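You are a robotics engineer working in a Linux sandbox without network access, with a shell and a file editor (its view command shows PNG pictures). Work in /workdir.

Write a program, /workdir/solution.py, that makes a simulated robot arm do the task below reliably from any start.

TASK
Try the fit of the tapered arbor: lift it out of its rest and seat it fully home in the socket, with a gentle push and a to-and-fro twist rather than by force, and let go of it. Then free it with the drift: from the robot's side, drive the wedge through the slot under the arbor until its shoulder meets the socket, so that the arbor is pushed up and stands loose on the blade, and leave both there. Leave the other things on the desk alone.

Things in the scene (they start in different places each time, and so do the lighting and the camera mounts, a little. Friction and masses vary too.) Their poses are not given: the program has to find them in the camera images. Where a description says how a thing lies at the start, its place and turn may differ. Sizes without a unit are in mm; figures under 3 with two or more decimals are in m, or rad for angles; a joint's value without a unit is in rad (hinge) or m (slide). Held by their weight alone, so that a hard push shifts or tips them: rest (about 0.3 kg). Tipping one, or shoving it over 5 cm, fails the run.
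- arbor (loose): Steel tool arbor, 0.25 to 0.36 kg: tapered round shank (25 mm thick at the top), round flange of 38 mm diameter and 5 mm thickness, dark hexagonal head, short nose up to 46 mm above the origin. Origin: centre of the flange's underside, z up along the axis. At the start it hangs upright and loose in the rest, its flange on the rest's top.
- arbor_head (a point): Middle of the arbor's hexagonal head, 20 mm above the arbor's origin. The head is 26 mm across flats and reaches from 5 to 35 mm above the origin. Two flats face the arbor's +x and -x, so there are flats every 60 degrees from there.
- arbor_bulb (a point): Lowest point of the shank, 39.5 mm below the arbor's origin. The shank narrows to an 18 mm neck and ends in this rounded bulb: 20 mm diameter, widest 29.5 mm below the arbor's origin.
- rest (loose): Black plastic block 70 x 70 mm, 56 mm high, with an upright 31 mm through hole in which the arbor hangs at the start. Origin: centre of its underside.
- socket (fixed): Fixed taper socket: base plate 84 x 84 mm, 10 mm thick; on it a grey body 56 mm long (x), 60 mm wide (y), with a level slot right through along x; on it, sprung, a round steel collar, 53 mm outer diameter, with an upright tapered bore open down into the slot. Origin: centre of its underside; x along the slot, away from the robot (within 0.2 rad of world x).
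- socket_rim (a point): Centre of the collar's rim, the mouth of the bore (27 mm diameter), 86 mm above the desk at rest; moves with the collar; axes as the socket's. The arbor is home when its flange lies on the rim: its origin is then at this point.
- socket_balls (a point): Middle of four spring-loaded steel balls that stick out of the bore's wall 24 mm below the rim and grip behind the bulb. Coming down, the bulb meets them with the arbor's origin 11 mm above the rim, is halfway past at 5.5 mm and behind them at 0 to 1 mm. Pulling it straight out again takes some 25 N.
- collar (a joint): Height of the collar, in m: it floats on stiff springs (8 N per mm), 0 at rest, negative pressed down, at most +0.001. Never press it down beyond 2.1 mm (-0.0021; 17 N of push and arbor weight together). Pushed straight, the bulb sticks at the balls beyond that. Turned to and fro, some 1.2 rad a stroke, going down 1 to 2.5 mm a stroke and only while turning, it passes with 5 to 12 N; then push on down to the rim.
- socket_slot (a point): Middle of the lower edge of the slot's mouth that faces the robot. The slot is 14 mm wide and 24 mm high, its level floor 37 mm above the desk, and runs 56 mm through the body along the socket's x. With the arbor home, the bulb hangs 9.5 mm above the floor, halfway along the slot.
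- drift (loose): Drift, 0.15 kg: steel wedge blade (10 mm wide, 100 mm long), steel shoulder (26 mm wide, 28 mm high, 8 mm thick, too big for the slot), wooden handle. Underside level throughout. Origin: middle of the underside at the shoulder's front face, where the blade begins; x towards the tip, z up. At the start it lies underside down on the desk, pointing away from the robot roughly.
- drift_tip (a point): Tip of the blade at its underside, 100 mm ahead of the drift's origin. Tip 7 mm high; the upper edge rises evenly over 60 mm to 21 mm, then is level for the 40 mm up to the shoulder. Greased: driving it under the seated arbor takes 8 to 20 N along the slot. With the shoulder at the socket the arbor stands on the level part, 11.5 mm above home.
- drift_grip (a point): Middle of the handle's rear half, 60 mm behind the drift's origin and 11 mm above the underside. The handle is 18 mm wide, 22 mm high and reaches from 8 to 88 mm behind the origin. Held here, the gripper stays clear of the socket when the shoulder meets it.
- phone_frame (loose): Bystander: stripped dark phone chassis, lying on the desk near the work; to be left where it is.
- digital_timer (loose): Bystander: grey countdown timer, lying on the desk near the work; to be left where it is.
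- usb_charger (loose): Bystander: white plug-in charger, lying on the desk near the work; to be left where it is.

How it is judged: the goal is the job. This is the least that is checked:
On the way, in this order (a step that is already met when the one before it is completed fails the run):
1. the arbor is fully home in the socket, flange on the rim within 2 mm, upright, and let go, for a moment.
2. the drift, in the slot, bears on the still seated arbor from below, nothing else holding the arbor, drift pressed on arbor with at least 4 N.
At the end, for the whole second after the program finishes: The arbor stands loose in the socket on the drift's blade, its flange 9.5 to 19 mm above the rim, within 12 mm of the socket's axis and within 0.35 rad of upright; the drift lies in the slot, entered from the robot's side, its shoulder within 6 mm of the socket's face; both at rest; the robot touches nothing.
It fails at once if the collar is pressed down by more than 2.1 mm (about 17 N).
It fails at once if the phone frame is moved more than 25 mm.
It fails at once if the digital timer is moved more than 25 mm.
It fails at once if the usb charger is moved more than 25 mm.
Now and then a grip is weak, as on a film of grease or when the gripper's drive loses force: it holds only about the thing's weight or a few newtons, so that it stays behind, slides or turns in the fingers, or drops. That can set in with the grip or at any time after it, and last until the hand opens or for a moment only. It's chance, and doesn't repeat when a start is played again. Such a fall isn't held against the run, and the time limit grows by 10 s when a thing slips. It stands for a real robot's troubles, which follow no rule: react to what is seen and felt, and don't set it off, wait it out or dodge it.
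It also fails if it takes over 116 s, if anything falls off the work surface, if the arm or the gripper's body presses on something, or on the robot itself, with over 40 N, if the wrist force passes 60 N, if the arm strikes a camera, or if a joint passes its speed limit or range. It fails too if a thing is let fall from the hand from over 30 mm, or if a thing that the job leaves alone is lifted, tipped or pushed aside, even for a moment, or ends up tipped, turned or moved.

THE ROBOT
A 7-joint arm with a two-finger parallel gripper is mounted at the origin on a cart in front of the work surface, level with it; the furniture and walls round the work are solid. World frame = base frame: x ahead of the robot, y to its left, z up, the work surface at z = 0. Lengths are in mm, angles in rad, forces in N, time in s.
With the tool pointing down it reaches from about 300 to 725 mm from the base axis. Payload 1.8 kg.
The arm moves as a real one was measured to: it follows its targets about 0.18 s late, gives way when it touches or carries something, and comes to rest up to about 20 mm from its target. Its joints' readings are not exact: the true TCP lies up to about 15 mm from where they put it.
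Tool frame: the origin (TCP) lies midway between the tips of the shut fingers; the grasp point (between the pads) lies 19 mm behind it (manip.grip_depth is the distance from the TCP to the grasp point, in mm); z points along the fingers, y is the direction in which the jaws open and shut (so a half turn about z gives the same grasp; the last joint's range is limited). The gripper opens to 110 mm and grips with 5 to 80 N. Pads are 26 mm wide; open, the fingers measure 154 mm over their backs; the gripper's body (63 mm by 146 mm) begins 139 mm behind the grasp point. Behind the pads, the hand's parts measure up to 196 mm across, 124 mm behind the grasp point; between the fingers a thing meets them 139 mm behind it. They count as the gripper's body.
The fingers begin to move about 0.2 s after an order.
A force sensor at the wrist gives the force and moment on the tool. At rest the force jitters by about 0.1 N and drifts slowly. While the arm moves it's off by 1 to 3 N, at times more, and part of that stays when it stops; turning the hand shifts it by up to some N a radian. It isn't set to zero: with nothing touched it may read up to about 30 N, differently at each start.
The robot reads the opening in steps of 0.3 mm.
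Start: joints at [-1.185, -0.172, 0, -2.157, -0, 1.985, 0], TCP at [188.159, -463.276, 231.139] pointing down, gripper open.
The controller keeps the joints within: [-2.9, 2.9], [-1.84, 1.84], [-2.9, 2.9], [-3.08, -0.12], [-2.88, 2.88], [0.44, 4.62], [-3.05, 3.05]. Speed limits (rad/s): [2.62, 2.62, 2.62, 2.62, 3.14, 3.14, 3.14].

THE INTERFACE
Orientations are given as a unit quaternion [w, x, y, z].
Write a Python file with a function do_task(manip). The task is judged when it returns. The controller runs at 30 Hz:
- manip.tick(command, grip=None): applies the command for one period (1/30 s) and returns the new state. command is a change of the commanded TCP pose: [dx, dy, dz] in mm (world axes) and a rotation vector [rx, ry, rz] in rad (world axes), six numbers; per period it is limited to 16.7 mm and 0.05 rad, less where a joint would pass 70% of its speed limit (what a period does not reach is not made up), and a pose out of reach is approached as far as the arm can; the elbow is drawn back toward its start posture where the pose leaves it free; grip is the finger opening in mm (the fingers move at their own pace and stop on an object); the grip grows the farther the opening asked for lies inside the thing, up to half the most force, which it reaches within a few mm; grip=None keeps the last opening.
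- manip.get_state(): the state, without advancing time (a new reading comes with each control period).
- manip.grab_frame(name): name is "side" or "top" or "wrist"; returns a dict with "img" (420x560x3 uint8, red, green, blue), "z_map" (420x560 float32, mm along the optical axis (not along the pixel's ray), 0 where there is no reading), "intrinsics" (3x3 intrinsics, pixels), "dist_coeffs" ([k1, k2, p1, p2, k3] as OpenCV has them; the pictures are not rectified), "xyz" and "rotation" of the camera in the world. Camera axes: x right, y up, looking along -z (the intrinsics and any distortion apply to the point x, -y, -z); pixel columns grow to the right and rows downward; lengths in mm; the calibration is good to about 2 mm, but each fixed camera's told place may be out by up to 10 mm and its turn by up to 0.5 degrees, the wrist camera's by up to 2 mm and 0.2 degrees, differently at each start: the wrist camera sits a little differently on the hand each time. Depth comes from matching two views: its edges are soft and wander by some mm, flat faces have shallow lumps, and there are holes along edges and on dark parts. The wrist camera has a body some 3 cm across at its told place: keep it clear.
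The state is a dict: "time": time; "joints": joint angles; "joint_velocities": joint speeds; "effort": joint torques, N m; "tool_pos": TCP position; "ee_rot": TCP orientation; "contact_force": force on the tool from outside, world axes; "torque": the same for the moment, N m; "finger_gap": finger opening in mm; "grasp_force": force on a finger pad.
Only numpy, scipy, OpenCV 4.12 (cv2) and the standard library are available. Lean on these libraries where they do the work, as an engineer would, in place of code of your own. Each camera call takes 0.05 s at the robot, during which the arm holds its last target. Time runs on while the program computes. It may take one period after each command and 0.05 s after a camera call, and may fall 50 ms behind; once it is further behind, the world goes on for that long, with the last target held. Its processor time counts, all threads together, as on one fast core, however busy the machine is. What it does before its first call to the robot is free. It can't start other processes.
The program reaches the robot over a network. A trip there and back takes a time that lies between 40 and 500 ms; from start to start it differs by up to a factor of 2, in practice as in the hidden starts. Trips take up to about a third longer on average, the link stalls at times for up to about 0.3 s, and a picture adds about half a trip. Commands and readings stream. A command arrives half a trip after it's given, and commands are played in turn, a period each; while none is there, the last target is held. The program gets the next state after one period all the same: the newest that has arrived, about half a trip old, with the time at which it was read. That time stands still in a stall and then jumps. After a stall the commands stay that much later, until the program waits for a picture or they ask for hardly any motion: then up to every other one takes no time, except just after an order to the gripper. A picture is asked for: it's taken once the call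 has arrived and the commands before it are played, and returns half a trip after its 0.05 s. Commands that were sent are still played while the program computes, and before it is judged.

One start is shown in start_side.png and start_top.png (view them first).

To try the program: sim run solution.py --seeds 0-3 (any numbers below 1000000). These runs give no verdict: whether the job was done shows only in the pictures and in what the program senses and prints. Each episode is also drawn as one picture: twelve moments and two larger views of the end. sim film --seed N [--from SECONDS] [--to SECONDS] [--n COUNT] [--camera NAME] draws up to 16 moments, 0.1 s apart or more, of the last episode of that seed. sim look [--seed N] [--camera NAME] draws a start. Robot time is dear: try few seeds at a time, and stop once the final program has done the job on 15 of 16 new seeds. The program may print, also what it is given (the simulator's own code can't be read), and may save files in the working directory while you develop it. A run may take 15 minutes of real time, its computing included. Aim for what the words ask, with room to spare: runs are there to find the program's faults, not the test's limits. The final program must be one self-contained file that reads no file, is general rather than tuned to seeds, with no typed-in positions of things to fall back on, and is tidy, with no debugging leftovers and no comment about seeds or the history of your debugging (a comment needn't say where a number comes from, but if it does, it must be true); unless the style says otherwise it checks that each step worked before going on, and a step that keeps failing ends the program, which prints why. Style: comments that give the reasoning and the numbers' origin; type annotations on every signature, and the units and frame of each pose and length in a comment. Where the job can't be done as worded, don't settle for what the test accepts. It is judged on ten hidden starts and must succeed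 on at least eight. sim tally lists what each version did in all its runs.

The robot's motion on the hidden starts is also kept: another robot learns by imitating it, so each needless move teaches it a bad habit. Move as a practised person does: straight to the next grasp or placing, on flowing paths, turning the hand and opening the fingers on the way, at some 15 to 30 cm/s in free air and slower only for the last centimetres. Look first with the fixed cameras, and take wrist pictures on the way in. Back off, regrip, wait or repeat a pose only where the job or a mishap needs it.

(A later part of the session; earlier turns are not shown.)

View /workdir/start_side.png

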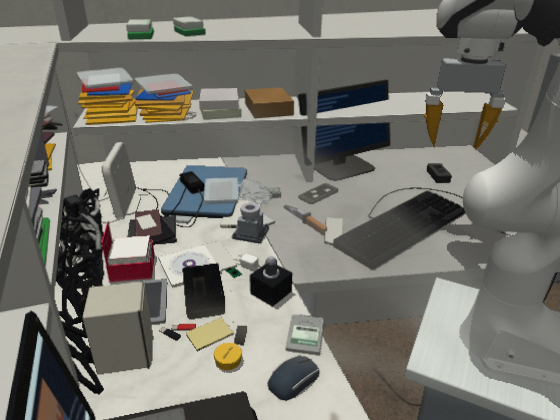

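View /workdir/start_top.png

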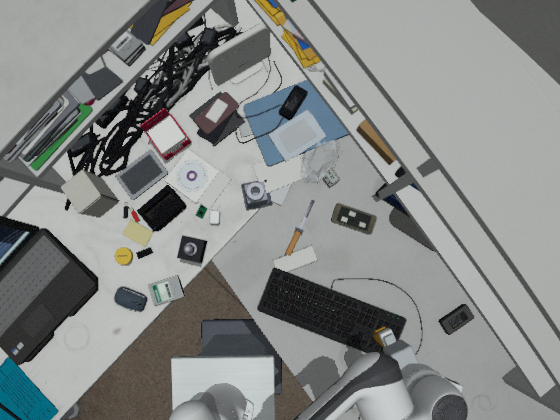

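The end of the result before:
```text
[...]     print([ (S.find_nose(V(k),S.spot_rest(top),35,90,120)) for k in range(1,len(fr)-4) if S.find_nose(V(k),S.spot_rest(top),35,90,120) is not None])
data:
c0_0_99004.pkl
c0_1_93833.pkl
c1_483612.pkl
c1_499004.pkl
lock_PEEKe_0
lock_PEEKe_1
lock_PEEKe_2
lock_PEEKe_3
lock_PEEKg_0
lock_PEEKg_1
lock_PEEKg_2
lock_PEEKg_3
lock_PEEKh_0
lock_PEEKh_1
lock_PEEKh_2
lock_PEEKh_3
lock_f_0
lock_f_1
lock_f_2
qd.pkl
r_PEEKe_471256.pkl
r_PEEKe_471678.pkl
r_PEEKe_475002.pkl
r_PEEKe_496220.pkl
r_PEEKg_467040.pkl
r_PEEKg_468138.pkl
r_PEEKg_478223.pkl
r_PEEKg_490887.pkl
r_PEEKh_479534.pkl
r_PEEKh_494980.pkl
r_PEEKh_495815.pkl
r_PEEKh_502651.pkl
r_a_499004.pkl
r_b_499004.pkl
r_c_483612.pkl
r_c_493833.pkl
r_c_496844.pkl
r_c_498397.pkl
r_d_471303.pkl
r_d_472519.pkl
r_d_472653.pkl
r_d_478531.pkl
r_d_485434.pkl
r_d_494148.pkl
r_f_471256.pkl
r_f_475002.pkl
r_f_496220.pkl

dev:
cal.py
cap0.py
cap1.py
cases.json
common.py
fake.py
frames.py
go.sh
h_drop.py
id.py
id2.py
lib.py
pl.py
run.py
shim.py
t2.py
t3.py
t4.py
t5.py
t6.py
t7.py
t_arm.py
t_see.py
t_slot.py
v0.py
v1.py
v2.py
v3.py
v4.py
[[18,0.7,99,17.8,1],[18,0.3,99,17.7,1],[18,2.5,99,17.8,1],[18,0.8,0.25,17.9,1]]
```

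```bash
cd /workdir && cat dev/shim.py dev/common.py; python dev/frames.py data/r_PEEKh_479534.pkl; python dev/pl.py data/r_PEEKh_479534.pkl 20 40
```

View /workdir/pics/m.png

View /workdir/pics/p.png

```text


import pickle as _pk, traceback as _tb
_do = do_task
class _Proxy:
    def __init__(s, m): s.m = m; s.log = []; s.fr = []; s.grip_depth = m.grip_depth
    def get_state(s): return s.m.get_state()
    def tick(s, c, grip=None):
        st = s.m.tick(c, _HOOK(s, grip)); a = _ARM[0]
        s.log.append(dict(st, grip=grip, goal=(a.goal.p, a.goal.R), pose=(a.pose.p, a.pose.R), cmd=(a._command.p, a._command.R), trim=a._trim.copy(), F=a.force, push=_PUSH[0], slide=a._sliding.copy(), delay=a.delay)); return st
    def grab_frame(s, n):
        f = s.m.grab_frame(n); s.fr.append((n, len(s.log), f)); return f
_ARM = [None]; _PUSH = [np.zeros(3)]; _step = Arm.step
def _HOOK(s, grip): return grip
def _st(self, goal, grip=None, push=(0, 0, 0), **k):
    _ARM[0] = self; _PUSH[0] = np.array(push, float); return _step(self, goal, grip, push, **k)
Arm.step = _st
def do_task(manip):
    np.set_printoptions(precision=2, suppress=True, linewidth=170)
    p = _Proxy(manip)
    try: _do(p)
    except Exception: print(_tb.format_exc())
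    finally:
        fz = [l['F'][2] for l in p.log if l['push'][2] < 0]
        print('collar peak %.1f' % max(fz + [0]), 'delay %.2f..%.2f' % (min(l['delay'] for l in p.log), max(l['delay'] for l in p.log)))
        name = 'data/r_%s_%d.pkl' % (_TAG, int(p.fr[0][2]['xyz'][0] * 1000)); _pk.dump((p.log, p.fr), open(name, 'wb')); print(name)
import pickle, numpy as np, cv2, glob
from scipy.spatial.transform import Rotation as Ro
def q2R(q): return Ro.from_quat([q[1],q[2],q[3],q[0]]).as_matrix()
def cloud(f):
    h,w=f['z_map'].shape
    u,v=np.meshgrid(np.arange(w),np.arange(h))
    p=cv2.undistortPoints(np.stack([u,v],-1).reshape(-1,1,2).astype(np.float64),f['intrinsics'],f['dist_coeffs']).reshape(h,w,2)
    z=f['z_map']
    P=np.stack([p[...,0]*z,-p[...,1]*z,-z],-1)@q2R(f['rotation']).T+f['xyz']
    P[z==0]=np.nan
    return P
def hcol(z,lo,hi):
    im=cv2.applyColorMap(np.clip((np.nan_to_num(z)-lo)/(hi-lo)*255,0,255).astype(np.uint8),cv2.COLORMAP_TURBO); im[np.isnan(z)]=0; return im
def plot(series,fn,W=1800,Hh=210,xr=None):
    rows=[]
    cols=[(0,0,220),(0,150,0),(220,0,0),(0,0,0),(200,0,200),(0,160,200),(120,120,120)]
    for name,t,Y in series:
        t=np.asarray(t,float);Y=np.asarray(Y,float).reshape(len(t),-1)
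        if xr: m=(t>=xr[0])&(t<=xr[1]); t=t[m];Y=Y[m]
        im=np.full((Hh,W,3),255,np.uint8); lo,hi=np.nanmin(Y),np.nanmax(Y); hi+=1e-6
        x0,x1=xr if xr else (t[0],t[-1])
        X=lambda x:(x-x0)/(x1-x0)*(W-70)+60; Yy=lambda y:Hh-15-(y-lo)/(hi-lo)*(Hh-30)
        def st(r,n):
            s=10**np.floor(np.log10(r/n)); return s*min([k for k in(1,2,5,10) if k*s>=r/n])
        s=st(hi-lo,7)
        for y in np.arange(np.ceil(lo/s)*s,hi,s): cv2.line(im,(60,int(Yy(y))),(W,int(Yy(y))),(220,220,220)); cv2.putText(im,'%.4g'%round(y,6),(2,int(Yy(y))+4),0,.4,(0,0,0))
        s=st(x1-x0,30)
        for x in np.arange(np.ceil(x0/s)*s,x1,s): cv2.line(im,(int(X(x)),0),(int(X(x)),Hh),(220,220,220)); cv2.putText(im,'%.4g'%x,(int(X(x)),Hh-3),0,.4,(0,0,0))
        for k in range(Y.shape[1]): cv2.polylines(im,[np.c_[X(t),Yy(np.nan_to_num(Y[:,k]))].astype(np.int32)],False,cols[k%7],1,cv2.LINE_AA)
        cv2.putText(im,name,(70,14),0,.55,(0,0,0)); rows.append(im)
    cv2.imwrite(fn,np.vstack(rows))
DH=[(0,333,0),(0,0,-np.pi/2),(0,316,np.pi/2),(82.5,0,np.pi/2),(-82.5,384,-np.pi/2),(0,0,np.pi/2),(88,0,np.pi/2)]
def fk(q,full=False):
    T=np.eye(4);Ts=[]
    for (a,d,al),t in zip(DH,q):
        ca,sa,c,s=np.cos(al),np.sin(al),np.cos(t),np.sin(t)
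        T=T@np.array([[c,-s,0,a],[s*ca,c*ca,-sa,-d*sa],[s*sa,c*sa,ca,d*ca],[0,0,0,1]]);Ts.append(T)
    return Ts if full else T
def jac(q,L=348.3):
    Ts=fk(q,True); p=Ts[-1][:3,3]+L*Ts[-1][:3,2]
    return np.array([np.r_[np.cross(T[:3,2],p-T[:3,3])/1000,T[:3,2]] for T in Ts]).T,p,Ts[-1][:3,:3]
def gravreg(q):
    Ts=fk(q,True); Y=np.zeros((7,28)); g=np.array([0,0,9.81])
    for k,T in enumerate(Ts):
        for j in range(k+1):
            z=Ts[j][:3,2]; w=np.cross(g,z)
            Y[j,4*k]=w@(T[:3,3]-Ts[j][:3,3])/1000; Y[j,4*k+1:4*k+4]=w@T[:3,:3]
    return Y
[('top', np.float64(0.5)), ('wrist', np.float64(4.1)), ('wrist', np.float64(8.2)), ('wrist', np.float64(16.9)), ('wrist', np.float64(19.6)), ('wrist', np.float64(23.7)), ('wrist', np.float64(31.7)), ('wrist', np.float64(32.7)), ('top', np.float64(32.7))]
```

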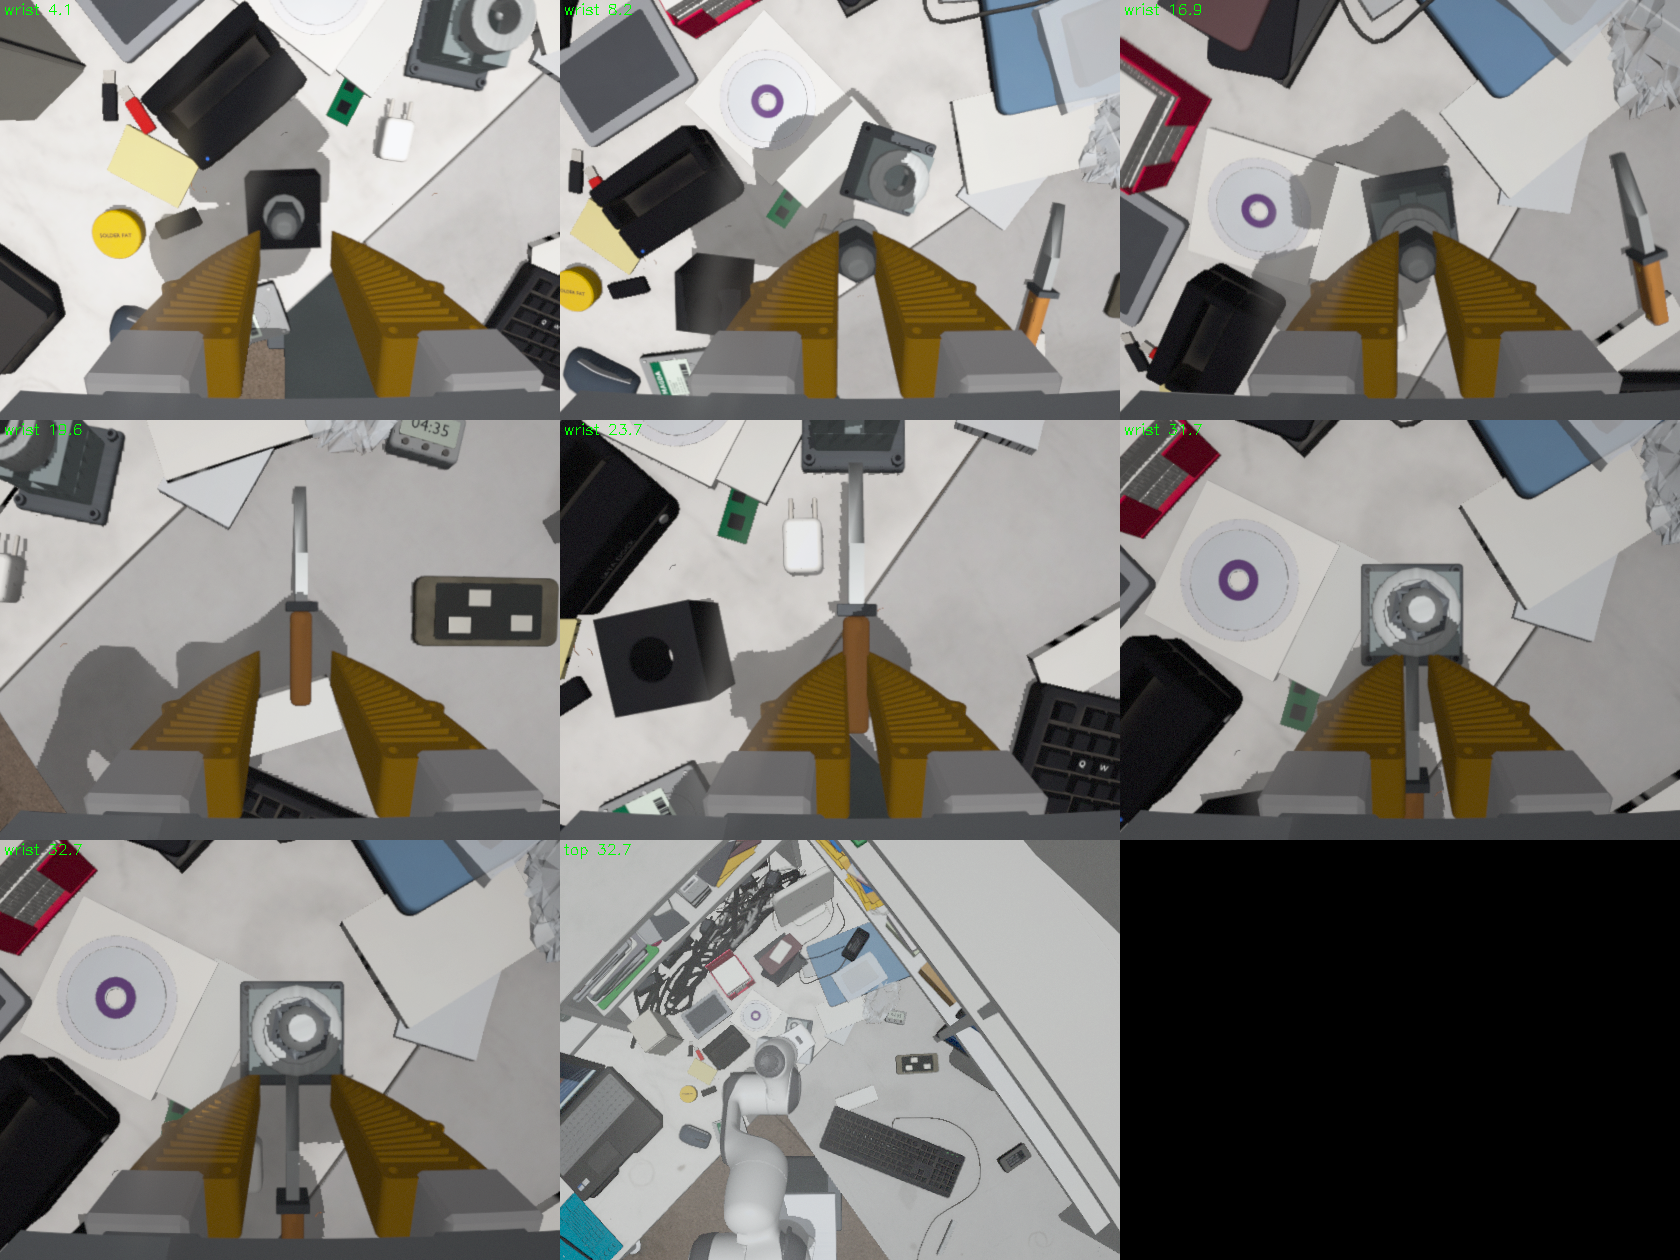

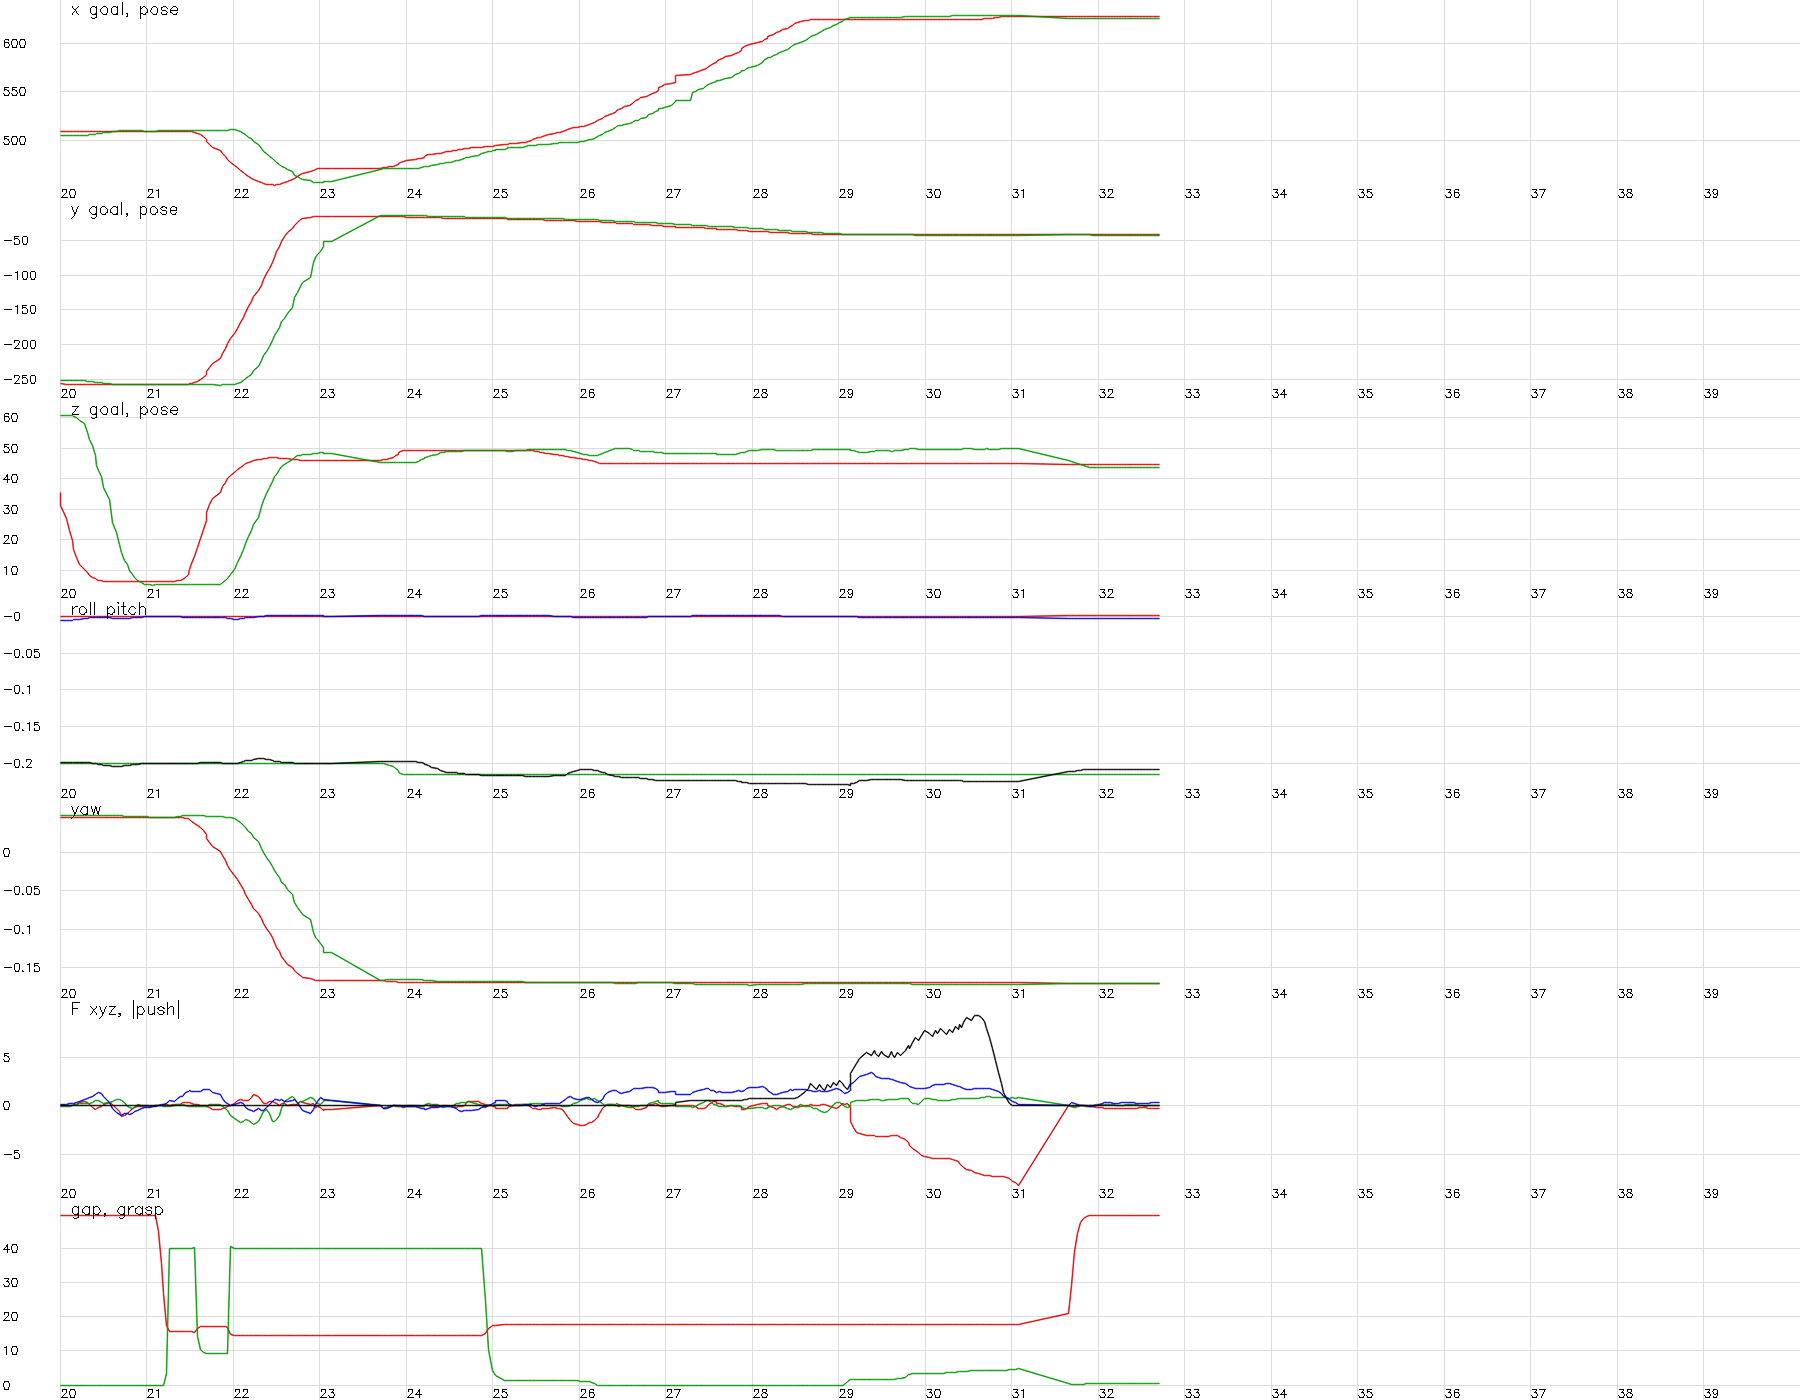

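```bash
cd /workdir && cat > dev/ev.py <<'E'
from lib import *
for fn in sorted(glob.glob('data/r_*.pkl'),key=os.path.getmtime):
    log,fr=pickle.load(open(fn,'rb'));g=None;t0=None;ev=None;out=[]
    for l in log:
        if l['grip'] is not None and l['grip']!=g: g=l['grip'];t0=None
        if g in(8,16):
            if t0 is None and l['grasp_force']>30:t0=l['time']
            if t0 is not None and l['grasp_force']<28:
                if ev is None: ev=[g,round(l['time']-t0,2),l['time'],[]]
                ev[3].append((l['time'],l['grasp_force'],l['finger_gap']));continue
        if ev: a=np.array(ev[3]);out.append('g%d after %.2f at %.1f lasts %.2f force %.1f gap %.1f..%.1f%s'%(ev[0],ev[1],ev[2],a[-1,0]-a[0,0],np.median(a[:,1]),a[:,2].min(),a[:,2].max(),' (opened)' if g not in(8,16) else ''));ev=None
    print(fn,out)
E
python dev/ev.py; python dev/frames.py data/r_PEEKh_494980.pkl; python dev/pl.py data/r_PEEKh_494980.pkl 19 40
```

View /workdir/pics/m.png

View /workdir/pics/p.png

```text
data/r_a_499004.pkl []
data/r_b_499004.pkl []
data/r_c_498397.pkl []
data/r_c_496844.pkl []
data/r_c_493833.pkl []
data/r_c_483612.pkl []
data/r_d_472519.pkl []
data/r_d_471303.pkl []
data/r_d_478531.pkl []
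data/r_d_494148.pkl ['g8 after 0.22 at 20.6 lasts 0.60 force 3.1 gap 11.2..17.6 (opened)']
data/r_d_472653.pkl []
data/r_d_485434.pkl []
data/r_PEEKe_475002.pkl ['g16 after 1.08 at 6.8 lasts 0.48 force 0.5 gap 24.2..26.0 (opened)']
data/r_PEEKe_496220.pkl []
data/r_PEEKe_471256.pkl ['g16 after 1.47 at 7.3 lasts 0.42 force 0.0 gap 24.5..26.0 (opened)']
data/r_PEEKe_471678.pkl ['g16 after 0.47 at 5.9 lasts 3.73 force 5.6 gap 24.2..25.5 (opened)']
data/r_f_475002.pkl ['g16 after 1.47 at 7.2 lasts 0.12 force 3.8 gap 24.2..25.8 (opened)']
data/r_f_496220.pkl ['g16 after 1.21 at 6.9 lasts 0.68 force 0.0 gap 25.8..26.0 (opened)', 'g16 after 0.18 at 15.1 lasts 0.52 force 12.6 gap 24.7..26.0']
data/r_f_471256.pkl ['g16 after 1.87 at 7.6 lasts 0.05 force 7.8 gap 24.7..25.5 (opened)']
data/r_PEEKg_490887.pkl ['g8 after 1.18 at 22.0 lasts 6.95 force 5.3 gap 16.6..17.3 (opened)']
data/r_PEEKg_478223.pkl ['g8 after 5.04 at 26.0 lasts 3.78 force 8.1 gap 16.8..17.3 (opened)']
data/r_PEEKg_468138.pkl ['g8 after 1.28 at 22.5 lasts 1.69 force 4.2 gap 16.1..17.6 (opened)', 'g8 after 0.18 at 28.2 lasts 0.71 force 6.8 gap 16.6..17.3 (opened)']
data/r_PEEKg_467040.pkl ['g16 after 0.19 at 5.4 lasts 0.57 force 13.4 gap 18.6..24.5 (opened)', 'g8 after 3.16 at 28.9 lasts 4.63 force 5.4 gap 15.0..17.9 (opened)']
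data/r_PEEKh_479534.pkl ['g8 after 0.32 at 21.6 lasts 0.35 force 9.3 gap 16.6..17.1', 'g8 after 3.65 at 24.9 lasts 6.13 force 1.1 gap 15.0..17.9 (opened)']
data/r_PEEKh_494980.pkl ['g8 after 0.73 at 20.5 lasts 2.67 force 2.3 gap 16.3..17.9 (opened)']
data/r_PEEKh_502651.pkl ['g8 after 1.18 at 23.1 lasts 2.86 force 1.3 gap 16.1..17.9 (opened)']
data/r_PEEKh_495815.pkl ['g8 after 1.88 at 22.8 lasts 0.00 force 5.7 gap 17.1..17.1']
[('top', np.float64(0.4)), ('wrist', np.float64(3.9)), ('wrist', np.float64(7.8)), ('wrist', np.float64(15.6)), ('wrist', np.float64(18.2)), ('wrist', np.float64(21.6)), ('wrist', np.float64(23.6)), ('wrist', np.float64(25.3)), ('wrist', np.float64(28.7)), ('wrist', np.float64(33.8)), ('wrist', np.float64(38.9)), ('wrist', np.float64(43.9)), ('wrist', np.float64(49.5)), ('top', np.float64(49.5))]
```

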